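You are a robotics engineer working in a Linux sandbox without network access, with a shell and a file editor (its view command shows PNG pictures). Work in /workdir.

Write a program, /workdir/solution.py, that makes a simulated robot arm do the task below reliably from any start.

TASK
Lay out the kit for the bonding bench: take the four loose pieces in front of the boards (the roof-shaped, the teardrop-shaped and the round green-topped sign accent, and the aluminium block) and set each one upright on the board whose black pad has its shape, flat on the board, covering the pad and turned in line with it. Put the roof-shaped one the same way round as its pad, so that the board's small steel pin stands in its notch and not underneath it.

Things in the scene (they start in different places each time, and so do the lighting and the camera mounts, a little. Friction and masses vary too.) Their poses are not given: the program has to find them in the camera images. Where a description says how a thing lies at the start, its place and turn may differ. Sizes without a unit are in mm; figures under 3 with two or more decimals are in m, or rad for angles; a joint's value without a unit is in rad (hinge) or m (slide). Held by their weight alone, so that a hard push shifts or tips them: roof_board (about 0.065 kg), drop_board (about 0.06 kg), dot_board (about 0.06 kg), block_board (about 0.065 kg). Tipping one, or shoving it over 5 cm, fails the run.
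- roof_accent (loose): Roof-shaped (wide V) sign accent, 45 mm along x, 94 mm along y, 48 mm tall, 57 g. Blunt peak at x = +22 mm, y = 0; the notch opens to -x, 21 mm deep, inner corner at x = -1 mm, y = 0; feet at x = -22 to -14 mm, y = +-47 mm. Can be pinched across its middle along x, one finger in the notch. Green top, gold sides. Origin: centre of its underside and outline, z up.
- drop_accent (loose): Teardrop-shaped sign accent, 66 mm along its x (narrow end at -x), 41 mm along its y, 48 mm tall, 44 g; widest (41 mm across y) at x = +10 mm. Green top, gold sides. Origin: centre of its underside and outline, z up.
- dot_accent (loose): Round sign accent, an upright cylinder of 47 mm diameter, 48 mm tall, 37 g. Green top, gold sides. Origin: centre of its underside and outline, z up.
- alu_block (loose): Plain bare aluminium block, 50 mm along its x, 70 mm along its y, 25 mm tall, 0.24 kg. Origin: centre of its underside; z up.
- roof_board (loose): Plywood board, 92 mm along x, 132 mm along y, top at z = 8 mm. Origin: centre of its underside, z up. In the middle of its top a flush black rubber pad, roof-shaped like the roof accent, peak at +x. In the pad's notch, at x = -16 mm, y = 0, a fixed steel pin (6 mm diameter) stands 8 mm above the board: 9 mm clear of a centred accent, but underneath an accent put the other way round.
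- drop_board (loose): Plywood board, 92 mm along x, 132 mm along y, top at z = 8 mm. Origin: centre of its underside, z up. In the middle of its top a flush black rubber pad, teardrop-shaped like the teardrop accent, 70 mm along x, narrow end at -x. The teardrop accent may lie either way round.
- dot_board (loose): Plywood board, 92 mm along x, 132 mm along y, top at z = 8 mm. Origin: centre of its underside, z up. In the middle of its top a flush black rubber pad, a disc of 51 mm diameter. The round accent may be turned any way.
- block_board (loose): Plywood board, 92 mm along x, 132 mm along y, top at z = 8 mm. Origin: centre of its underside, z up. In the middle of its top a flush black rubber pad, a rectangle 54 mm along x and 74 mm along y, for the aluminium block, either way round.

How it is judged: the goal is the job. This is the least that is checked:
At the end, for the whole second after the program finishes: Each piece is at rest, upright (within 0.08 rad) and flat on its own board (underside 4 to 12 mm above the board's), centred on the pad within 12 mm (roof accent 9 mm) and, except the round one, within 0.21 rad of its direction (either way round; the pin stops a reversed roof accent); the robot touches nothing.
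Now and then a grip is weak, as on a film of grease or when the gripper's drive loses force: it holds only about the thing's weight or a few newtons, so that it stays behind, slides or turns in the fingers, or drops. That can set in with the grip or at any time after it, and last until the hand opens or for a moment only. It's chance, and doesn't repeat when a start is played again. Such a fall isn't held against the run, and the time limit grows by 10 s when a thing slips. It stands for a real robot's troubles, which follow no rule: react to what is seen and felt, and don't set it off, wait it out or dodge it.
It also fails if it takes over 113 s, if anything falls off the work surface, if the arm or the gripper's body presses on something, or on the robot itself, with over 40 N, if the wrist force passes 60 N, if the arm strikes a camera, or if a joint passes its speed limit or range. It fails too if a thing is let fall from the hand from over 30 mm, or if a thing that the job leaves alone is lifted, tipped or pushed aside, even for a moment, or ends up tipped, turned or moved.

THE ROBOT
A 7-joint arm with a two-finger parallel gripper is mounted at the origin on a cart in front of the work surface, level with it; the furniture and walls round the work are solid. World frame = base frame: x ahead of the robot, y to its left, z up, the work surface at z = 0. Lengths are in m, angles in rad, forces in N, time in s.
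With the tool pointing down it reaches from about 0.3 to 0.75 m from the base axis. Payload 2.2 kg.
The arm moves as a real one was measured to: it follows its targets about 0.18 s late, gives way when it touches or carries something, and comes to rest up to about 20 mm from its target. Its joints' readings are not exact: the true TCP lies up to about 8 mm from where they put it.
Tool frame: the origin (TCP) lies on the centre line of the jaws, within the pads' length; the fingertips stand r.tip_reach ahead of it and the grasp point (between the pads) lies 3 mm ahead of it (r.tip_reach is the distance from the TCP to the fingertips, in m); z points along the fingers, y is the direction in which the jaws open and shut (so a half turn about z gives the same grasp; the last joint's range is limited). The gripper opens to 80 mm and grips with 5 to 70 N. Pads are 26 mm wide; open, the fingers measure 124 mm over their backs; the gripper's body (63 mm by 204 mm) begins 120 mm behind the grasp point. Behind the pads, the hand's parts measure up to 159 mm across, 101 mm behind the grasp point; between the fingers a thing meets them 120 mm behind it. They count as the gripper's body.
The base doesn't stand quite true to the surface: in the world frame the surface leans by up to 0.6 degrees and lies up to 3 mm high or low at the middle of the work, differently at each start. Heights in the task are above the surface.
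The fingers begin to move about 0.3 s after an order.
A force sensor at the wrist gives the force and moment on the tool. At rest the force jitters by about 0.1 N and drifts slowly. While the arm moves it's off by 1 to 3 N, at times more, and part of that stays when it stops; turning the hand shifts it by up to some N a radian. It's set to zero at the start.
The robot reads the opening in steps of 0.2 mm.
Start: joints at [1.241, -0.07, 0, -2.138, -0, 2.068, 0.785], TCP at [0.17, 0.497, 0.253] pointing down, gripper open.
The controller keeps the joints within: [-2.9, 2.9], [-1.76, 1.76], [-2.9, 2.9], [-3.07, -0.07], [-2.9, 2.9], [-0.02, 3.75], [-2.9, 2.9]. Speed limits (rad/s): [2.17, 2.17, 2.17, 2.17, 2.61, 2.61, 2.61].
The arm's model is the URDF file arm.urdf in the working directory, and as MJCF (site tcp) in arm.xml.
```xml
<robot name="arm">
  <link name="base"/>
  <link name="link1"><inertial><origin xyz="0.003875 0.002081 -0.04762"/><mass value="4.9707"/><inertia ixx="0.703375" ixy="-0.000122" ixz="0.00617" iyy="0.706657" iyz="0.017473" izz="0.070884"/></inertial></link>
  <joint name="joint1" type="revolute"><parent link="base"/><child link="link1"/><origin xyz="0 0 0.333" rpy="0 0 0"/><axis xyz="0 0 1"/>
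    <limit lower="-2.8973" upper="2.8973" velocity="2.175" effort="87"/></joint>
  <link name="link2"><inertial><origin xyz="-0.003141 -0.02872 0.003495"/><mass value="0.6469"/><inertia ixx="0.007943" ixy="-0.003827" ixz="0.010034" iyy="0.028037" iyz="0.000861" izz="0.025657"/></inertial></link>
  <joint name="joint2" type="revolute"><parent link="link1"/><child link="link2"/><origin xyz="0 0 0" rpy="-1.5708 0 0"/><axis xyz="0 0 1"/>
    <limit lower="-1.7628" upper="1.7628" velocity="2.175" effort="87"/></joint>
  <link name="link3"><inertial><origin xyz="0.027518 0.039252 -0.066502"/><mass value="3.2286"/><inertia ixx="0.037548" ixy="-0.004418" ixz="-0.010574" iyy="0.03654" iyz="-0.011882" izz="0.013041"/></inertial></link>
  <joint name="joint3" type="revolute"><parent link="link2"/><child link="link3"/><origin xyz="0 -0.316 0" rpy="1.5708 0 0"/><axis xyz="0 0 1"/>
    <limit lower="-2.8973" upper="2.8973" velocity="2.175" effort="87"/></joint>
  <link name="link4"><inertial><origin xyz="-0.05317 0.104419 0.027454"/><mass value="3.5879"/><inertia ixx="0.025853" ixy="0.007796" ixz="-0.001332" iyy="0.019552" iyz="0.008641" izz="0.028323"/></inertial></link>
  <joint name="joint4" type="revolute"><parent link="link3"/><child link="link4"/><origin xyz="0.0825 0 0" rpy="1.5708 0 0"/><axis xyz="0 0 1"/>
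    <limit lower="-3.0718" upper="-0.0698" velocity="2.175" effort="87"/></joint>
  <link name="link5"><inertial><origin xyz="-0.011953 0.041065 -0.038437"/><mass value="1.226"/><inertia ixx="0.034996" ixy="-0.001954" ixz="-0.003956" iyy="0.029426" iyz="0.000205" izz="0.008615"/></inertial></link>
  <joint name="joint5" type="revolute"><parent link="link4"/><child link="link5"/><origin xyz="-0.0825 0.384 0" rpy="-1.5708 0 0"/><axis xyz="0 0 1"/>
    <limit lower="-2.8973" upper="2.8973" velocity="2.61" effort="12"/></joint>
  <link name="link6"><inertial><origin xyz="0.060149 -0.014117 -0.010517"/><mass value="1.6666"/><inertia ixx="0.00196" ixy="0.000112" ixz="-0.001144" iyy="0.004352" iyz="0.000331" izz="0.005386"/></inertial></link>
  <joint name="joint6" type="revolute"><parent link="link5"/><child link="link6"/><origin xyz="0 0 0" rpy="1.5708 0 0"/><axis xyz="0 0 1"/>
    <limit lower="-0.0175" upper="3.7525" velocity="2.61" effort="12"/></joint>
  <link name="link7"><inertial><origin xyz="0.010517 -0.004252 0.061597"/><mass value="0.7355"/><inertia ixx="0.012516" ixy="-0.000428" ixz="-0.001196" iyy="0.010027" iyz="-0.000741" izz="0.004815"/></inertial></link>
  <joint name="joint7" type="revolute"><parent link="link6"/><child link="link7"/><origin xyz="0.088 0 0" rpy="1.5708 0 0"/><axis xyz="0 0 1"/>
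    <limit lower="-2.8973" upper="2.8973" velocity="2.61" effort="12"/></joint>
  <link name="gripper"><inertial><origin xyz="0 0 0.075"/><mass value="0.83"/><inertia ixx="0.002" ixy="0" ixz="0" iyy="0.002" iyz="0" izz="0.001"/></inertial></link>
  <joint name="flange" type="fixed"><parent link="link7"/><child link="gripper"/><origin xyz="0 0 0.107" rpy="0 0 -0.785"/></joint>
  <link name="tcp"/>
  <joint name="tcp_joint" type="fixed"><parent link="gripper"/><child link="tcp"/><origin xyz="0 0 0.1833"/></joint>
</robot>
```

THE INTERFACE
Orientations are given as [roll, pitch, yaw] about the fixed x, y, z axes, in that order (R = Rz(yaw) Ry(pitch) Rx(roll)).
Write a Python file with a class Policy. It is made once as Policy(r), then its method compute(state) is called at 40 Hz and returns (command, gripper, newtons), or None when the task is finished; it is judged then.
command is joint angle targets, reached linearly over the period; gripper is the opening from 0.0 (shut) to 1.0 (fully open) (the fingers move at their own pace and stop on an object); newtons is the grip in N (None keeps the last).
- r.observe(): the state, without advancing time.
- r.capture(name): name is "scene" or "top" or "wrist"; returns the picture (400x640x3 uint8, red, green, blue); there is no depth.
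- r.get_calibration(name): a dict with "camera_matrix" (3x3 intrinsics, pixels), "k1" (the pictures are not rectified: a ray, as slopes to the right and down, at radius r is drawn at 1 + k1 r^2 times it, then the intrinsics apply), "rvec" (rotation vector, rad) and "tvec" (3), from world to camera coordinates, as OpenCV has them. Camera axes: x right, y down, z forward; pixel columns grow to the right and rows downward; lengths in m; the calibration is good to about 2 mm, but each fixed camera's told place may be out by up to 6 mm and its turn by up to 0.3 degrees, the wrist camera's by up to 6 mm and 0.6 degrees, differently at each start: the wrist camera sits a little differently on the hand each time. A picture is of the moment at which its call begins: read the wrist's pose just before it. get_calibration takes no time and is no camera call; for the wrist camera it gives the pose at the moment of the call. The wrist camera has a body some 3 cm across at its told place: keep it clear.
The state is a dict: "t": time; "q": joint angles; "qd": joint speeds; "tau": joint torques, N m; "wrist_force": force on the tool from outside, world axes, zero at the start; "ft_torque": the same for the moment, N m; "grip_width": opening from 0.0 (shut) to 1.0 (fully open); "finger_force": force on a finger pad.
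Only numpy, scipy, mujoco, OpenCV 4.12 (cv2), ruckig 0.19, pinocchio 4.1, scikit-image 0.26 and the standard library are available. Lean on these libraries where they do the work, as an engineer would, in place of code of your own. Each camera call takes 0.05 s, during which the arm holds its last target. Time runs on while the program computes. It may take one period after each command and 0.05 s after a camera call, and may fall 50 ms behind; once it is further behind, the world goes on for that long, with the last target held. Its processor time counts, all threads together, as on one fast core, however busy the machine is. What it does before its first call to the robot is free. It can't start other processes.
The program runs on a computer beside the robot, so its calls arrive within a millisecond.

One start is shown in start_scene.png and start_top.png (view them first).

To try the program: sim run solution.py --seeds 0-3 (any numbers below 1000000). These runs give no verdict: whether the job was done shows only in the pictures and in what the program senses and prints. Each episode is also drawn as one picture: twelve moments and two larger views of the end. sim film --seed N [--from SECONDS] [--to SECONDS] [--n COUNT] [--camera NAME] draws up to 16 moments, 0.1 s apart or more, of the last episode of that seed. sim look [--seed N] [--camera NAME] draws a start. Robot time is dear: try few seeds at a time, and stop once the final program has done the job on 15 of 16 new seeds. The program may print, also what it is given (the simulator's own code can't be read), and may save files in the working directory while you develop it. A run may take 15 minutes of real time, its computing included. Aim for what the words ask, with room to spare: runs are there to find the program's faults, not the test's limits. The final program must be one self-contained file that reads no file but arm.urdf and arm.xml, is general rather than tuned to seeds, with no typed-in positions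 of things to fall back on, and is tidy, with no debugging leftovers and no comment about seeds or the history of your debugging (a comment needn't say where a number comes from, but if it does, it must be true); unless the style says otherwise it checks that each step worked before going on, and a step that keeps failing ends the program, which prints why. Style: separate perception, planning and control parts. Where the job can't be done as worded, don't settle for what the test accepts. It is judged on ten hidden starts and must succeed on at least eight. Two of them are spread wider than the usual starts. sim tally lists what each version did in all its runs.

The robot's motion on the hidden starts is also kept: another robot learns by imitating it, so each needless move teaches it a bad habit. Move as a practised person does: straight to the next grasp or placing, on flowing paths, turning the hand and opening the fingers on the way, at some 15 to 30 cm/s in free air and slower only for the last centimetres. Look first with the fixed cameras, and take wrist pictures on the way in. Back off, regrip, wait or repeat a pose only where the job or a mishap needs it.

```bash
cd /workdir; ls -la; cat arm.xml; sim --help; nproc; python3 -V
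```

View /workdir/start_scene.png

View /workdir/start_top.png

```text
total 824
drwxr-xr-x  3 agent agent   4096 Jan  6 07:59 .
drwxr-xr-x 23 root  root    4096 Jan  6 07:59 ..
-rw-r--r--  1 agent agent   3568 Jan  1  1970 arm.urdf
-rw-r--r--  1 agent agent   2540 Jan  1  1970 arm.xml
drwxr-xr-x  2 agent agent   4096 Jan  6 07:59 pics
-rw-r--r--  1 agent agent 417362 Jan  1  1970 start_scene.png
-rw-r--r--  1 agent agent 403544 Jan  1  1970 start_top.png
<mujoco model="arm">
  <compiler angle="radian" eulerseq="XYZ"/>
  <worldbody>
    <body name="link1" pos="0 0 0.333" euler="0 0 0">
      <joint name="joint1" axis="0 0 1" range="-2.8973 2.8973" armature="0.0347"/>
      <inertial pos="0.003875 0.002081 -0.04762" mass="4.9707" fullinertia="0.703375 0.706657 0.070884 -0.000122 0.00617 0.017473"/>
      <body name="link2" pos="0 0 0" euler="-1.5708 0 0">
        <joint name="joint2" axis="0 0 1" range="-1.7628 1.7628" armature="0.0878"/>
        <inertial pos="-0.003141 -0.02872 0.003495" mass="0.6469" fullinertia="0.007943 0.028037 0.025657 -0.003827 0.010034 0.000861"/>
        <body name="link3" pos="0 -0.316 0" euler="1.5708 0 0">
          <joint name="joint3" axis="0 0 1" range="-2.8973 2.8973" armature="0.0958"/>
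          <inertial pos="0.027518 0.039252 -0.066502" mass="3.2286" fullinertia="0.037548 0.03654 0.013041 -0.004418 -0.010574 -0.011882"/>
          <body name="link4" pos="0.0825 0 0" euler="1.5708 0 0">
            <joint name="joint4" axis="0 0 1" range="-3.0718 -0.0698" armature="0.032"/>
            <inertial pos="-0.05317 0.104419 0.027454" mass="3.5879" fullinertia="0.025853 0.019552 0.028323 0.007796 -0.001332 0.008641"/>
            <body name="link5" pos="-0.0825 0.384 0" euler="-1.5708 0 0">
              <joint name="joint5" axis="0 0 1" range="-2.8973 2.8973" armature="0.0621"/>
              <inertial pos="-0.011953 0.041065 -0.038437" mass="1.226" fullinertia="0.034996 0.029426 0.008615 -0.001954 -0.003956 0.000205"/>
              <body name="link6" pos="0 0 0" euler="1.5708 0 0">
                <joint name="joint6" axis="0 0 1" range="-0.0175 3.7525" armature="0.0664"/>
                <inertial pos="0.060149 -0.014117 -0.010517" mass="1.6666" fullinertia="0.00196 0.004352 0.005386 0.000112 -0.001144 0.000331"/>
                <body name="link7" pos="0.088 0 0" euler="1.5708 0 0">
                  <joint name="joint7" axis="0 0 1" range="-2.8973 2.8973" armature="0.021"/>
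                  <inertial pos="0.010517 -0.004252 0.061597" mass="0.7355" fullinertia="0.012516 0.010027 0.004815 -0.000428 -0.001196 -0.000741"/>
                  <body name="gripper" pos="0 0 0.107" euler="0 0 -0.785">
                    <inertial pos="0 0 0.075" mass="0.83" diaginertia="0.002 0.002 0.001"/>
                    <site name="tcp" pos="0 0 0.1833"/>
                  </body>
                </body>
              </body>
            </body>
          </body>
        </body>
      </body>
    </body>
  </worldbody>
</mujoco>usage: sim [-h] {run,look,film,tally} ...

positional arguments:
  {run,look,film,tally}

options:
  -h, --help            show this help message and exit
4
Python 3.13.15
```

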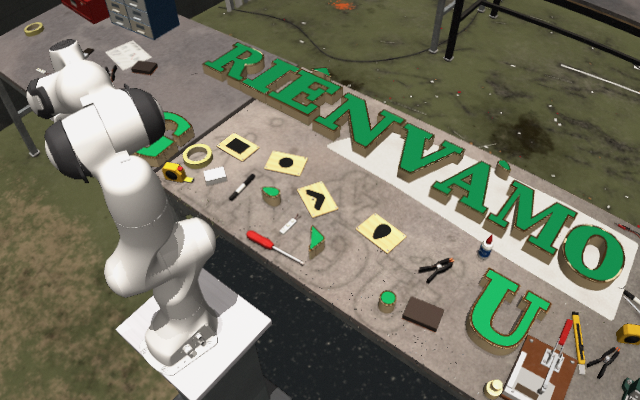

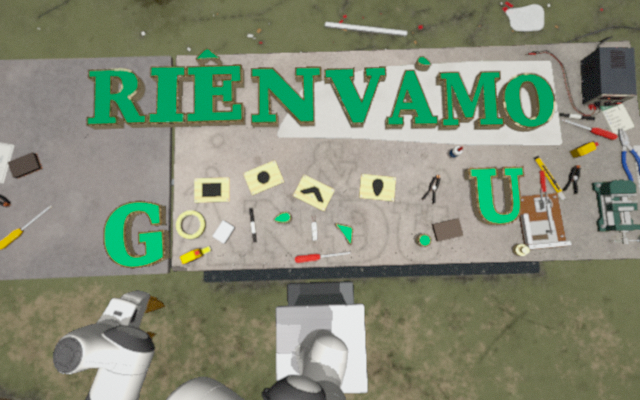

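```bash
cd /workdir; for c in run look film tally; do sim $c --help; done; ls pics; sim tally
```

```text
usage: sim run [-h] [--seeds SEEDS] [--film] program

positional arguments:
  program

options:
  -h, --help     show this help message and exit
  --seeds SEEDS
  --film
usage: sim look [-h] [--seed SEED] [--camera CAMERA]

options:
  -h, --help       show this help message and exit
  --seed SEED
  --camera CAMERA
usage: sim film [-h] [--seed SEED] [--from START] [--to STOP] [--n N]
                [--camera CAMERA]

options:
  -h, --help       show this help message and exit
  --seed SEED
  --from START
  --to STOP
  --n N
  --camera CAMERA
usage: sim tally [-h] [program]

positional arguments:
  program

options:
  -h, --help  show this help message and exit
no runs yet
```

```bash
cd /workdir; for s in 1 2 3 4 5 6 7 8; do sim look --seed $s --camera top; done; sim look --seed 1 --camera wrist;  sim look --seed 1 --camera scene; ls pics
```

```text
picture: /workdir/pics/look_1.png
picture: /workdir/pics/look_2.png
picture: /workdir/pics/look_3.png
picture: /workdir/pics/look_4.png
picture: /workdir/pics/look_5.png
picture: /workdir/pics/look_6.png
picture: /workdir/pics/look_7.png
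picture: /workdir/pics/look_8.png
picture: /workdir/pics/look_9.png
picture: /workdir/pics/look_10.png
look_1.png
look_10.png
look_2.png
look_3.png
look_4.png
look_5.png
look_6.png
look_7.png
look_8.png
look_9.png
```

```bash
cd /workdir; python3 -c "
import cv2,numpy as np
ims=[cv2.imread(f'pics/look_{i}.png') for i in range(1,9)]
print(ims[0].shape)
ims=[cv2.resize(i[120:300,130:530],None,fx=2.4,fy=2.4,interpolation=cv2.INTER_CUBIC) for i in ims]
cv2.imwrite('pics/m.png',np.vstack([np.hstack(ims[i:i+2]) for i in range(0,8,2)]))"
```

View /workdir/pics/m.png

View /workdir/pics/look_9.png

```text
(400, 640, 3)
```

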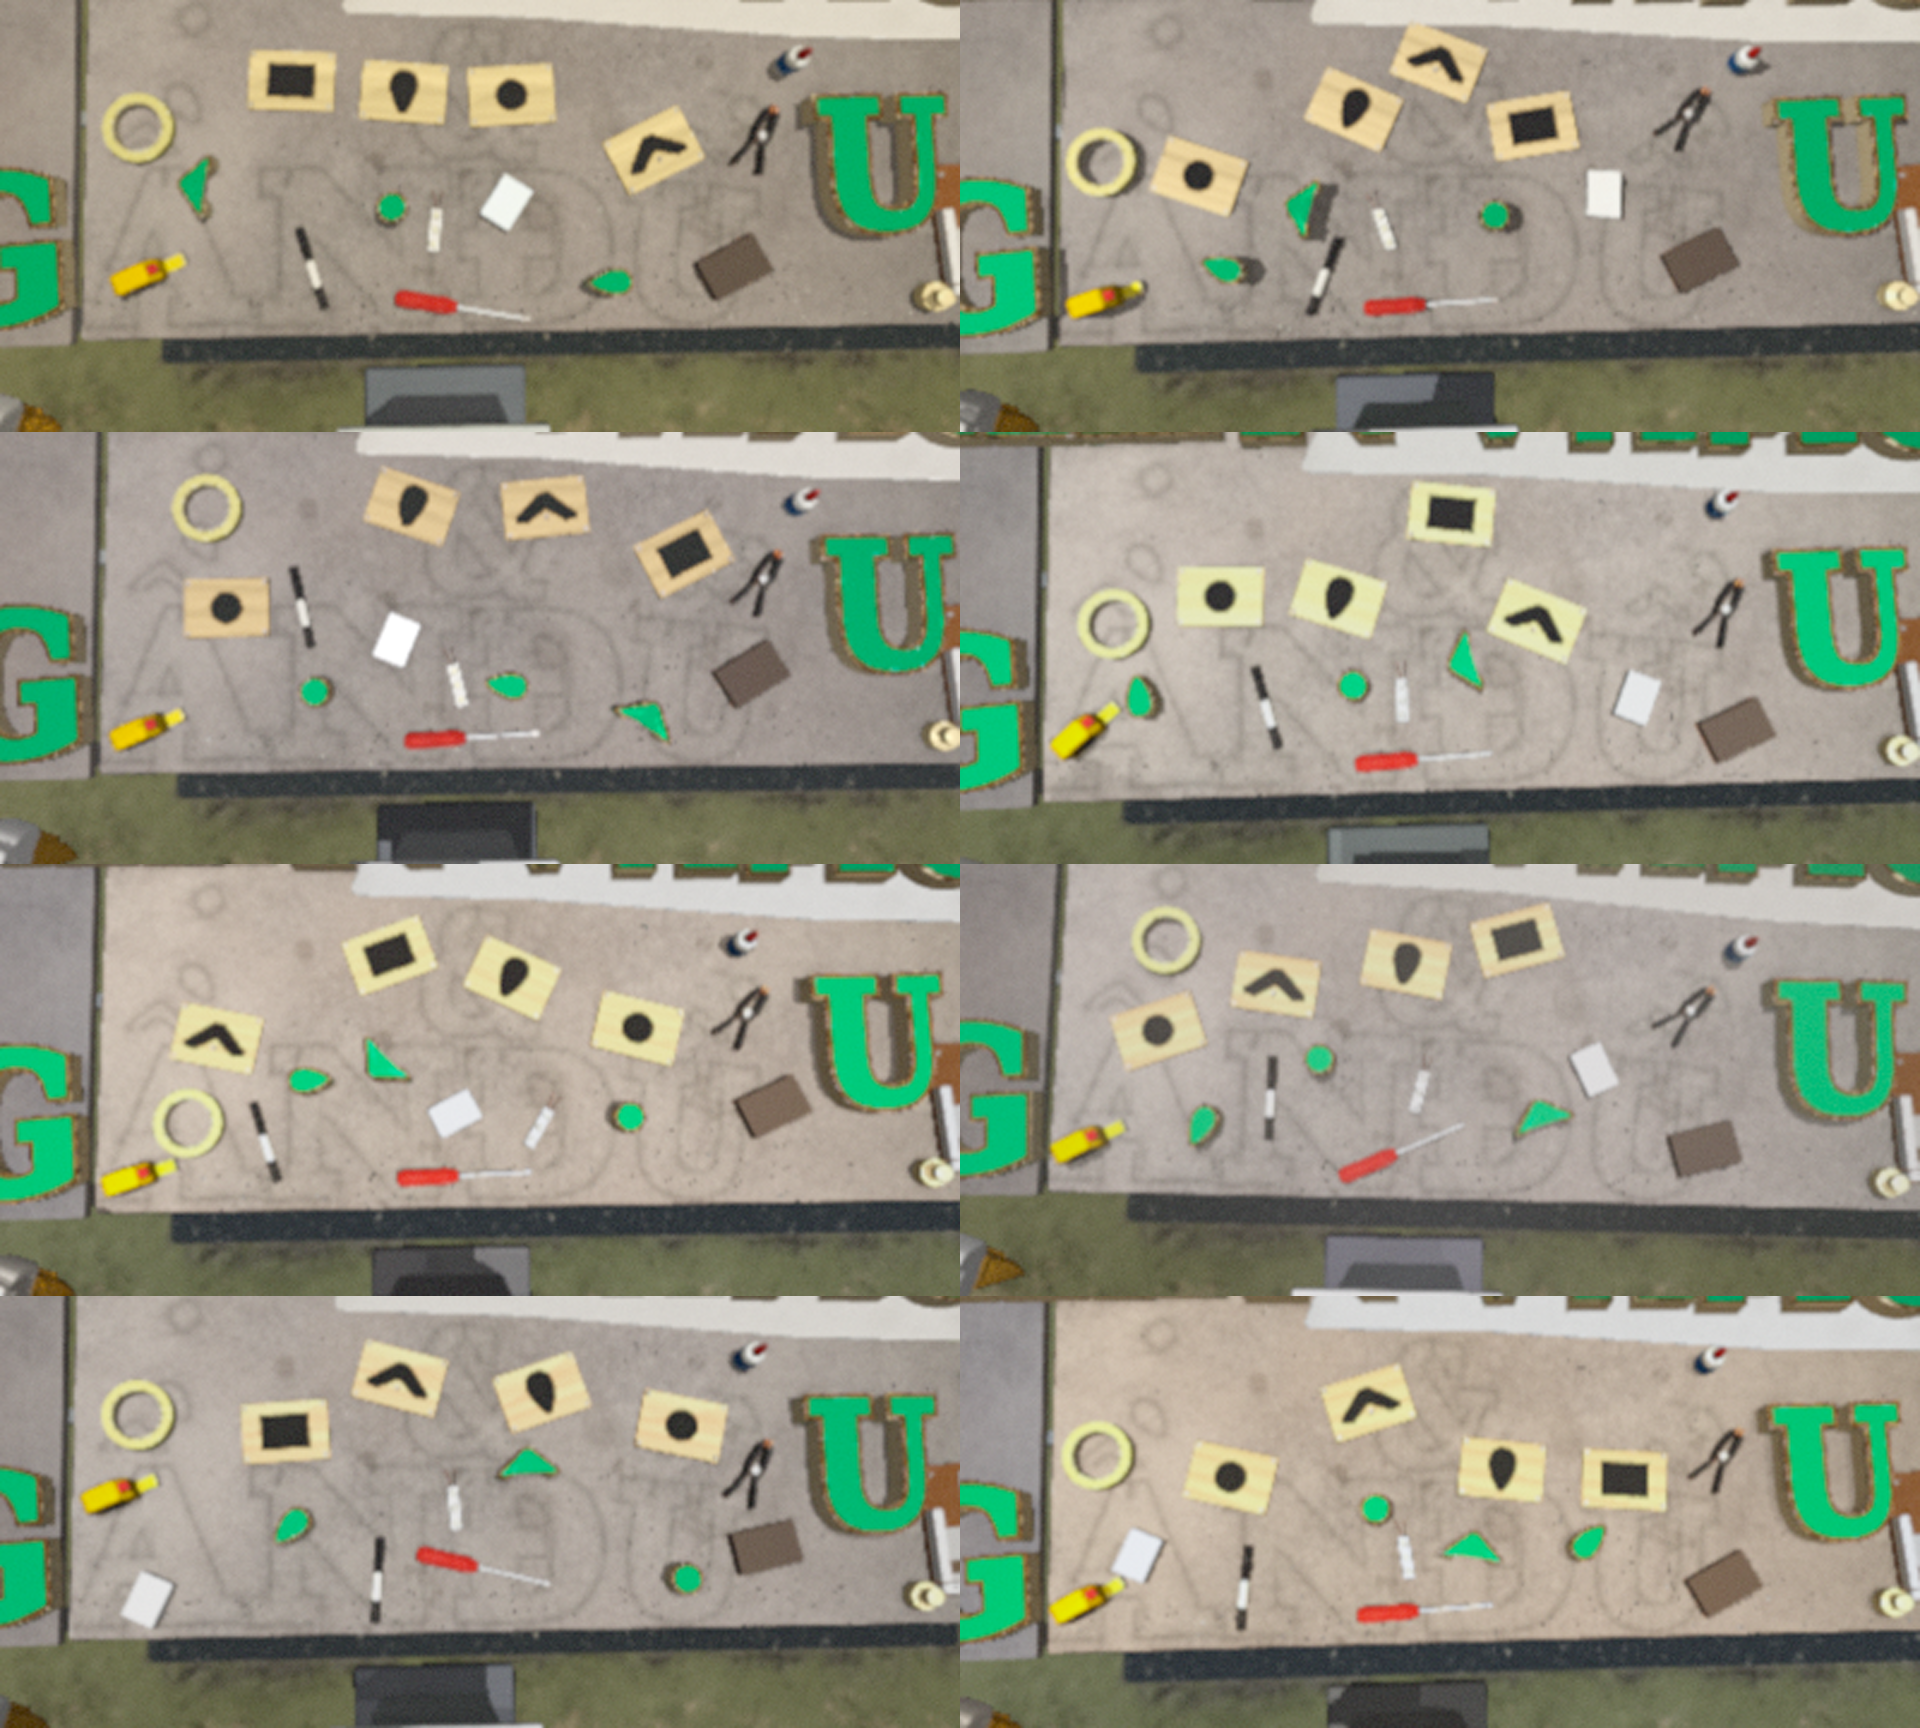

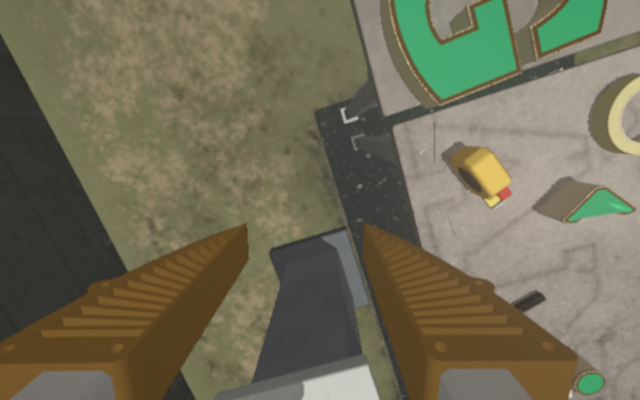

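```bash
cd /workdir; mkdir -p dev data; cat > dev/probe0.py <<'E'
import numpy as np, pickle, os, time
class Policy:
    def __init__(s, r):
        s.r=r
        print([a for a in dir(r) if not a.startswith('_')], r.tip_reach)
        d={'state':r.observe()}
        for n in ('top','scene','wrist'):
            d[n]=(r.capture(n), r.get_calibration(n))
            print(n, d[n][1])
        print(r.observe())
        pickle.dump(d,open(f'/workdir/data/start_{time.time_ns()}.pkl','wb'))
    def compute(s, st): return None
E
sim run dev/probe0.py --seeds 1-2; ls data pics
```

```text
seed 1: ran (1.45 s)
  peaks (forces smoothed over 0.04 s; joint_speed as a share of its limit): {'wrist_N': 0.03, 'joint_speed': 0.0}
  printed:
    ['PlanningError', 'capture', 'get_calibration', 'observe', 'tip_reach'] 0.022
    top {'camera_matrix': array([[369.34664146,   0.        , 319.32913011],
           [  0.        , 369.34664146, 198.97569737],
           [  0.        ,   0.        ,   1.        ]]), 'k1': 0.02154649097526236, 'rvec': array([ 2.16275572, -2.20420732,  0.09426514]), 'tvec': array([-0.00792234,  0.4996129 ,  1.31627555])}
    scene {'camera_matrix': array([[494.55908792,   0.        , 313.81457879],
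           [  0.        , 494.55908792, 204.00150748],
           [  0.        ,   0.        ,   1.        ]]), 'k1': -0.1490044310248311, 'rvec': array([ 2.23383849, -1.08082996,  0.38367361]), 'tvec': array([-0.33887624,  0.34602479,  1.30328071])}
    wrist {'camera_matrix': array([[278.61299169,   0.        , 323.34092105],
           [  0.        , 278.61299169, 203.74336191],
           [  0.        ,   0.        ,   1.        ]]), 'k1': 0.004987995844716146, 'rvec': array([-2.87139484,  0.47877114,  0.0570116 ]), 'tvec': array([-0.00816356,  0.48119062,  0.53901133])}
    {'t': 0.15, 'q': array([ 1.24099670e+00, -6.44758350e-02, -2.56487625e-06, -2.13776820e+00,
            2.79332287e-05,  2.06794960e+00,  7.85002564e-01]), 'qd': array([ 0.00055404,  0.00138009,  0.00094225, -0.00067974,  0.00048117,
            0.0005238 ,  0.0003024 ]), 'tau': array([-2.23232567e-01, -2.84913762e+01, -3.01649861e-01,  2.31697863e+01,
            5.79846326e-01,  2.53578114e+00, -6.89910389e-03]), 'wrist_force': array([0.02134109, 0.02856778, 0.01408125]), 'ft_torque': array([-0.00305908, -0.006835  , -0.00224621]), 'finger_force': 0.0, 'grip_width': 0.999167701863354}
seed 2: ran (1.45 s)
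  peaks (forces smoothed over 0.04 s; joint_speed as a share of its limit): {'wrist_N': 0.05, 'joint_speed': 0.0}
  printed:
    ['PlanningError', 'capture', 'get_calibration', 'observe', 'tip_reach'] 0.022
    top {'camera_matrix': array([[369.34664146,   0.        , 319.32913011],
           [  0.        , 369.34664146, 198.97569737],
           [  0.        ,   0.        ,   1.        ]]), 'k1': 0.02154649097526236, 'rvec': array([ 2.12634837, -2.19114248,  0.10752816]), 'tvec': array([0.00282994, 0.51604592, 1.33024559])}
    scene {'camera_matrix': array([[494.55908792,   0.        , 313.81457879],
           [  0.        , 494.55908792, 204.00150748],
           [  0.        ,   0.        ,   1.        ]]), 'k1': -0.1490044310248311, 'rvec': array([ 2.23422278, -1.07130979,  0.38900916]), 'tvec': array([-0.34253385,  0.31219117,  1.32423188])}
    wrist {'camera_matrix': array([[278.61299169,   0.        , 323.34092105],
           [  0.        , 278.61299169, 203.74336191],
           [  0.        ,   0.        ,   1.        ]]), 'k1': 0.004987995844716146, 'rvec': array([-2.87138958,  0.47877057,  0.05701267]), 'tvec': array([-0.00815874,  0.48118834,  0.5390094 ])}
    {'t': 0.15, 'q': array([ 1.24100625e+00, -6.44579732e-02, -4.32961354e-06, -2.13779263e+00,
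           -7.34287935e-06,  2.06792343e+00,  7.84986545e-01]), 'qd': array([-0.0006464 ,  0.00070923, -0.00102103, -0.00092075,  0.000313  ,
            0.0001479 , -0.00118945]), 'tau': array([-2.22362398e-02, -2.87769181e+01, -7.30950369e-02,  2.31308925e+01,
            5.70862051e-01,  2.50806464e+00, -2.26966733e-02]), 'wrist_force': array([-0.01438519,  0.01665101, -0.01901361]), 'ft_torque': array([-0.00434256,  0.00025263,  0.00112976]), 'finger_force': 0.0, 'grip_width': 0.999167701863354}
2 run
data:
start_1799222451488826314.pkl
start_1799222452345268963.pkl

pics:
look_1.png
look_10.png
look_2.png
look_3.png
look_4.png
look_5.png
look_6.png
look_7.png
look_8.png
look_9.png
m.png
```

```bash
cd /workdir; cat > dev/a.py <<'E'
import numpy as np, pickle, glob, mujoco, cv2
np.set_printoptions(precision=4,suppress=True)
m=mujoco.MjModel.from_xml_path('arm.xml'); d=mujoco.MjData(m)
for f in sorted(glob.glob('data/start_*')):
    D=pickle.load(open(f,'rb'))
    d.qpos[:]=D['state']['q']; mujoco.mj_kinematics(m,d)
    p=d.site_xpos[0].copy(); R=d.site_xmat[0].reshape(3,3).copy()
    print(D['state']['q'],p,R)
    for n in ('top','scene','wrist'):
        c=D[n][1]; Rc=cv2.Rodrigues(c['rvec'])[0]; pc=-Rc.T@c['tvec']
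        print(n,pc,Rc[2])
    print('in tool',R.T@(pc-p),R.T@Rc.T)
E
python3 dev/a.py
```

```text
[ 1.241  -0.0645  0.     -2.1378  0.      2.0679  0.785 ] [0.1699 0.4964 0.2502] [[ 0.3238  0.9461 -0.0018]
 [ 0.9461 -0.3238 -0.0051]
 [-0.0054 -0.     -1.    ]]
top [ 0.3927 -0.008   1.352 ] [ 0.0798 -0.007  -0.9968]
scene [-0.2315 -0.6301  1.2176] [ 0.4995  0.4056 -0.7655]
wrist [0.2003 0.558  0.4132] [-0.0756 -0.2185 -0.9729]
in tool [ 0.0672  0.0089 -0.1633] [[-0.0007 -0.9741 -0.2259]
 [ 1.     -0.0006 -0.0008]
 [ 0.0006 -0.2259  0.9741]]
[ 1.241  -0.0645  0.     -2.1378 -0.      2.068   0.785 ] [0.1699 0.4964 0.2502] [[ 0.3238  0.9461 -0.0017]
 [ 0.9461 -0.3238 -0.0051]
 [-0.0054  0.     -1.    ]]
top [ 0.3653 -0.0258  1.379 ] [ 0.1108  0.0097 -0.9938]
scene [-0.2646 -0.6579  1.2106] [ 0.5023  0.4076 -0.7625]
wrist [0.2003 0.558  0.4132] [-0.0756 -0.2185 -0.9729]
in tool [ 0.0672  0.0089 -0.1633] [[-0.0007 -0.9741 -0.226 ]
 [ 1.     -0.0006 -0.0008]
 [ 0.0006 -0.226   0.9741]]
```

```bash
cd /workdir; mkdir -p looks; time (for s in $(seq 100 139); do for c in top wrist scene; do f=$(sim look --seed $s --camera $c | awk '{print $2}'); mv $f looks/${c}_$s.png; done; done); python3 -c "
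import cv2,numpy as np
ims=[cv2.imread(f'looks/wrist_{i}.png') for i in range(100,106)]
cv2.imwrite('pics/m.png',np.vstack([np.hstack(ims[i:i+3]) for i in range(0,6,3)]))
ims=[cv2.imread(f'looks/top_{i}.png') for i in range(100,124)]
ims=[cv2.resize(i[120:300,130:530],None,fx=1.25,fy=1.25,interpolation=cv2.INTER_CUBIC) for i in ims]
cv2.imwrite('pics/m2.png',np.vstack([np.hstack(ims[i:i+4]) for i in range(0,24,4)]))"
```

View /workdir/pics/m.png

View /workdir/pics/m2.png

```text

real	2m52.080s
user	0m3.754s
sys	0m0.935s
```

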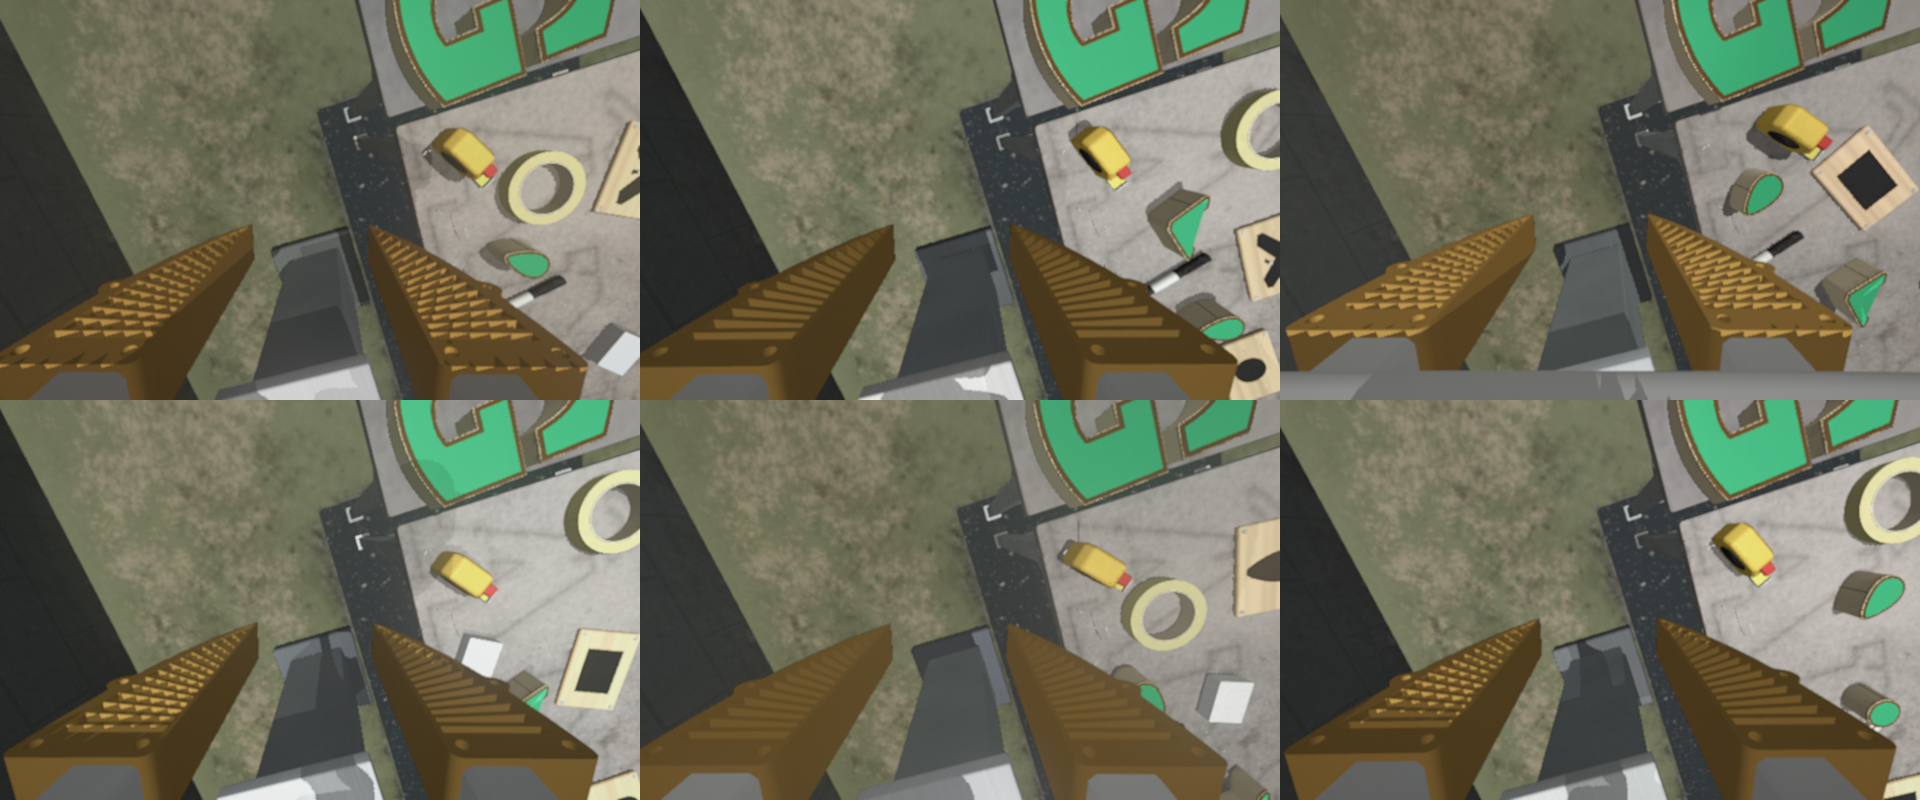

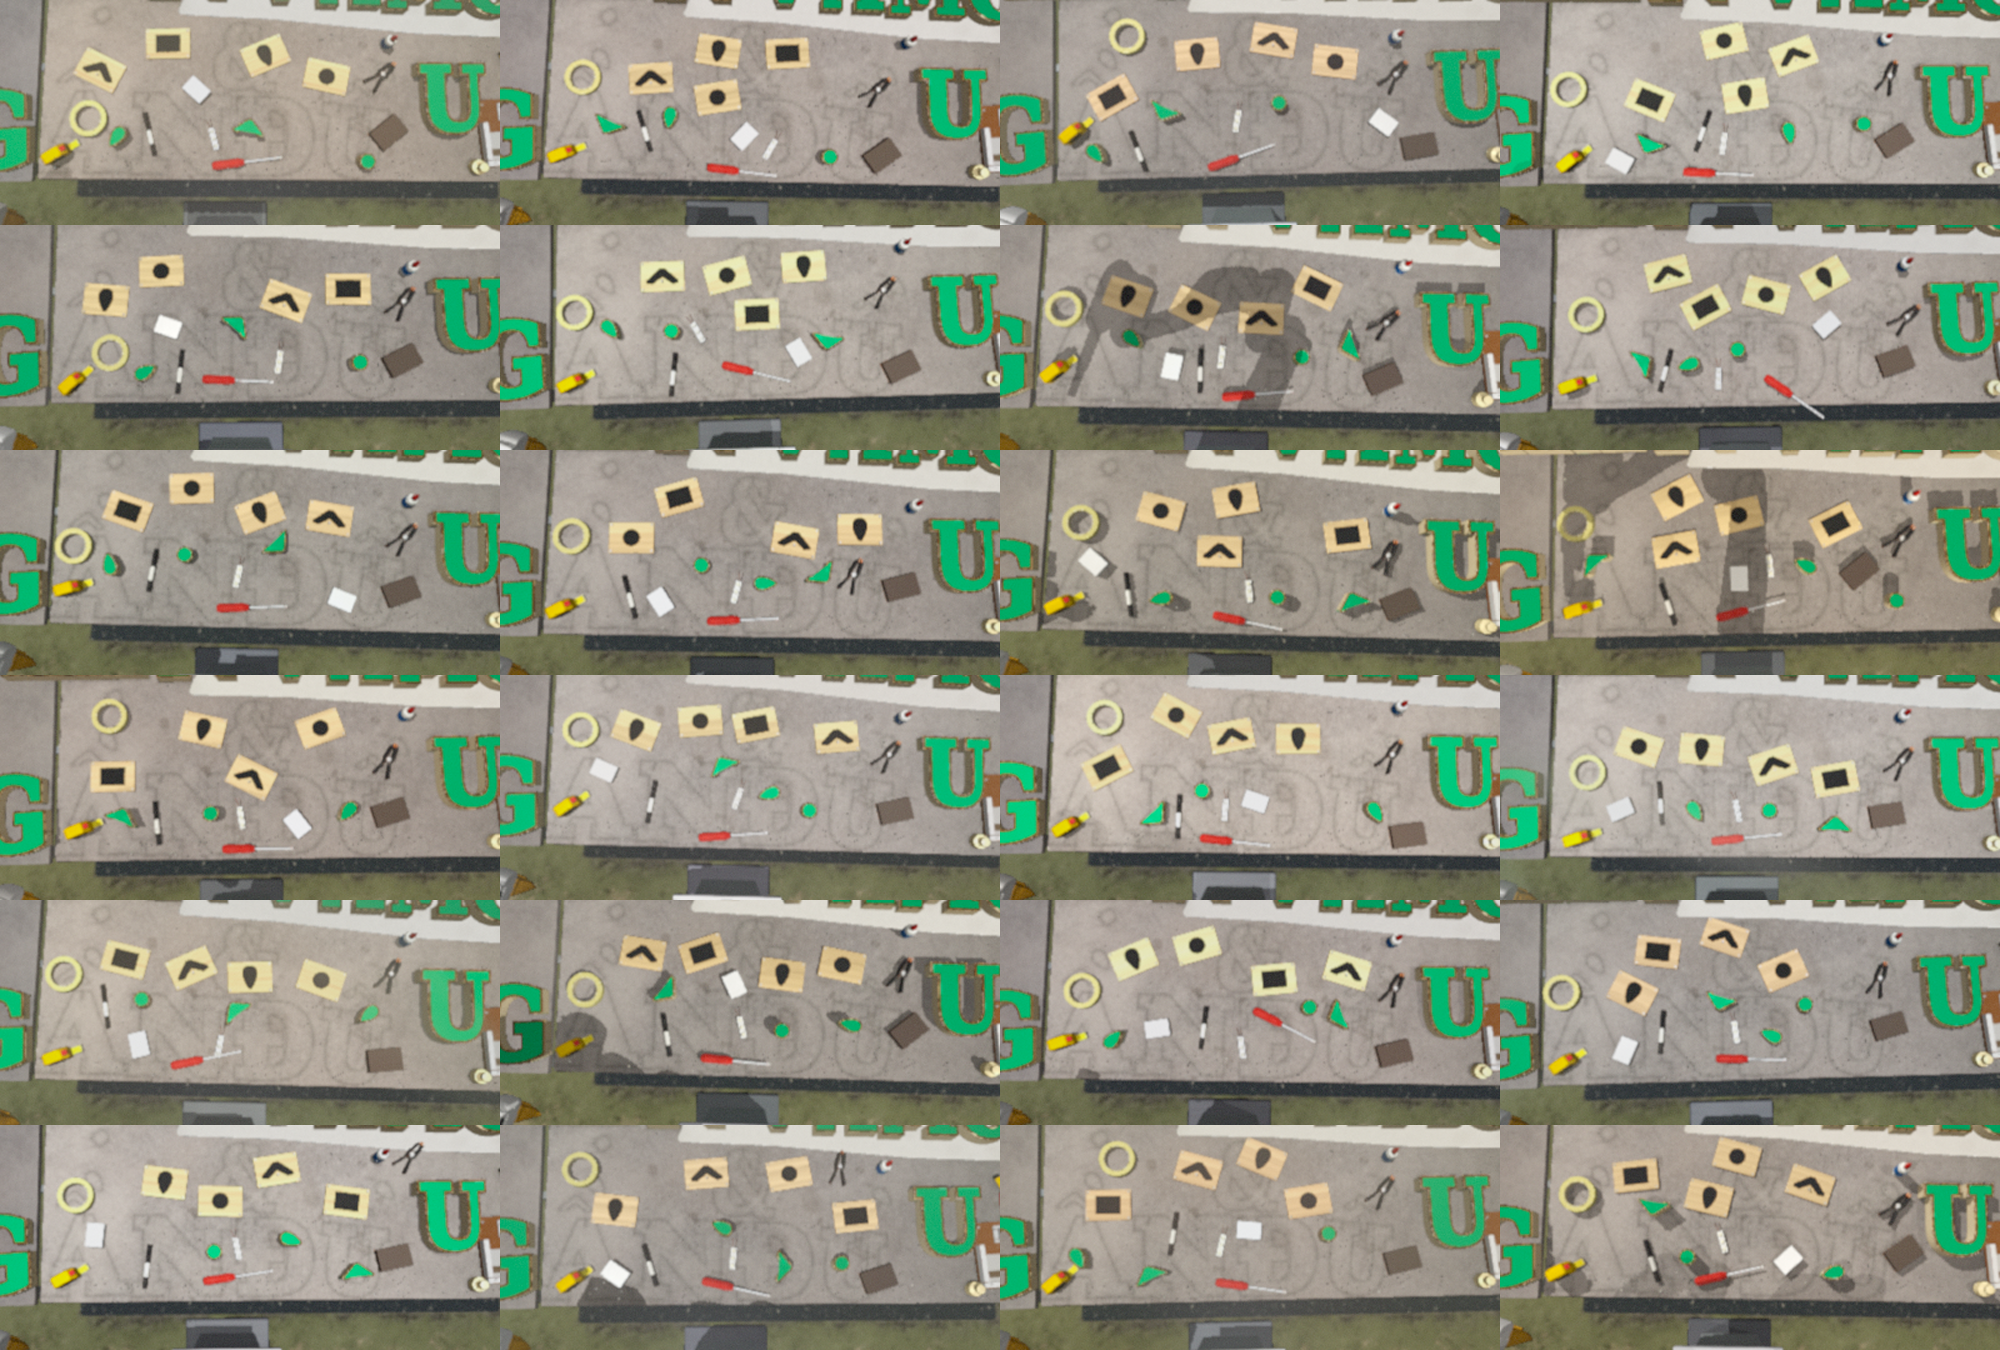

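```bash
cd /workdir; cat > dev/b.py <<'E'
import numpy as np, pickle, glob, cv2
D=pickle.load(open(sorted(glob.glob('data/start_*'))[0],'rb'))
c=D['top'][1]; Rc=cv2.Rodrigues(c['rvec'])[0]; pc=-Rc.T@c['tvec']; K=c['camera_matrix']
for n,(u,v),z in [('roof',(198,187),.048),('dot',(391,207),.048),('blk',(507,202),.025),('drop',(610,282),.048),('Bblk',(291,80),.008),('Bdrop',(404,91),.008),('Bdot',(511,94),.008),('Broof',(654,150),.008)]:
    u=u/2.4+130; v=v/2.4+120
    d=Rc.T@np.linalg.solve(K,[u,v,1]); print(n,(pc+d*(z-pc[2])/d[2]).round(3))
E
python3 dev/b.py
```

```text
roof [0.508 0.361 0.048]
dot [0.473 0.077 0.048]
blk [ 0.479 -0.096  0.025]
drop [ 0.357 -0.243  0.048]
Bblk [0.674 0.23  0.008]
Bdrop [0.653 0.057 0.008]
Bdot [ 0.646 -0.107  0.008]
Broof [ 0.555 -0.324  0.008]
```

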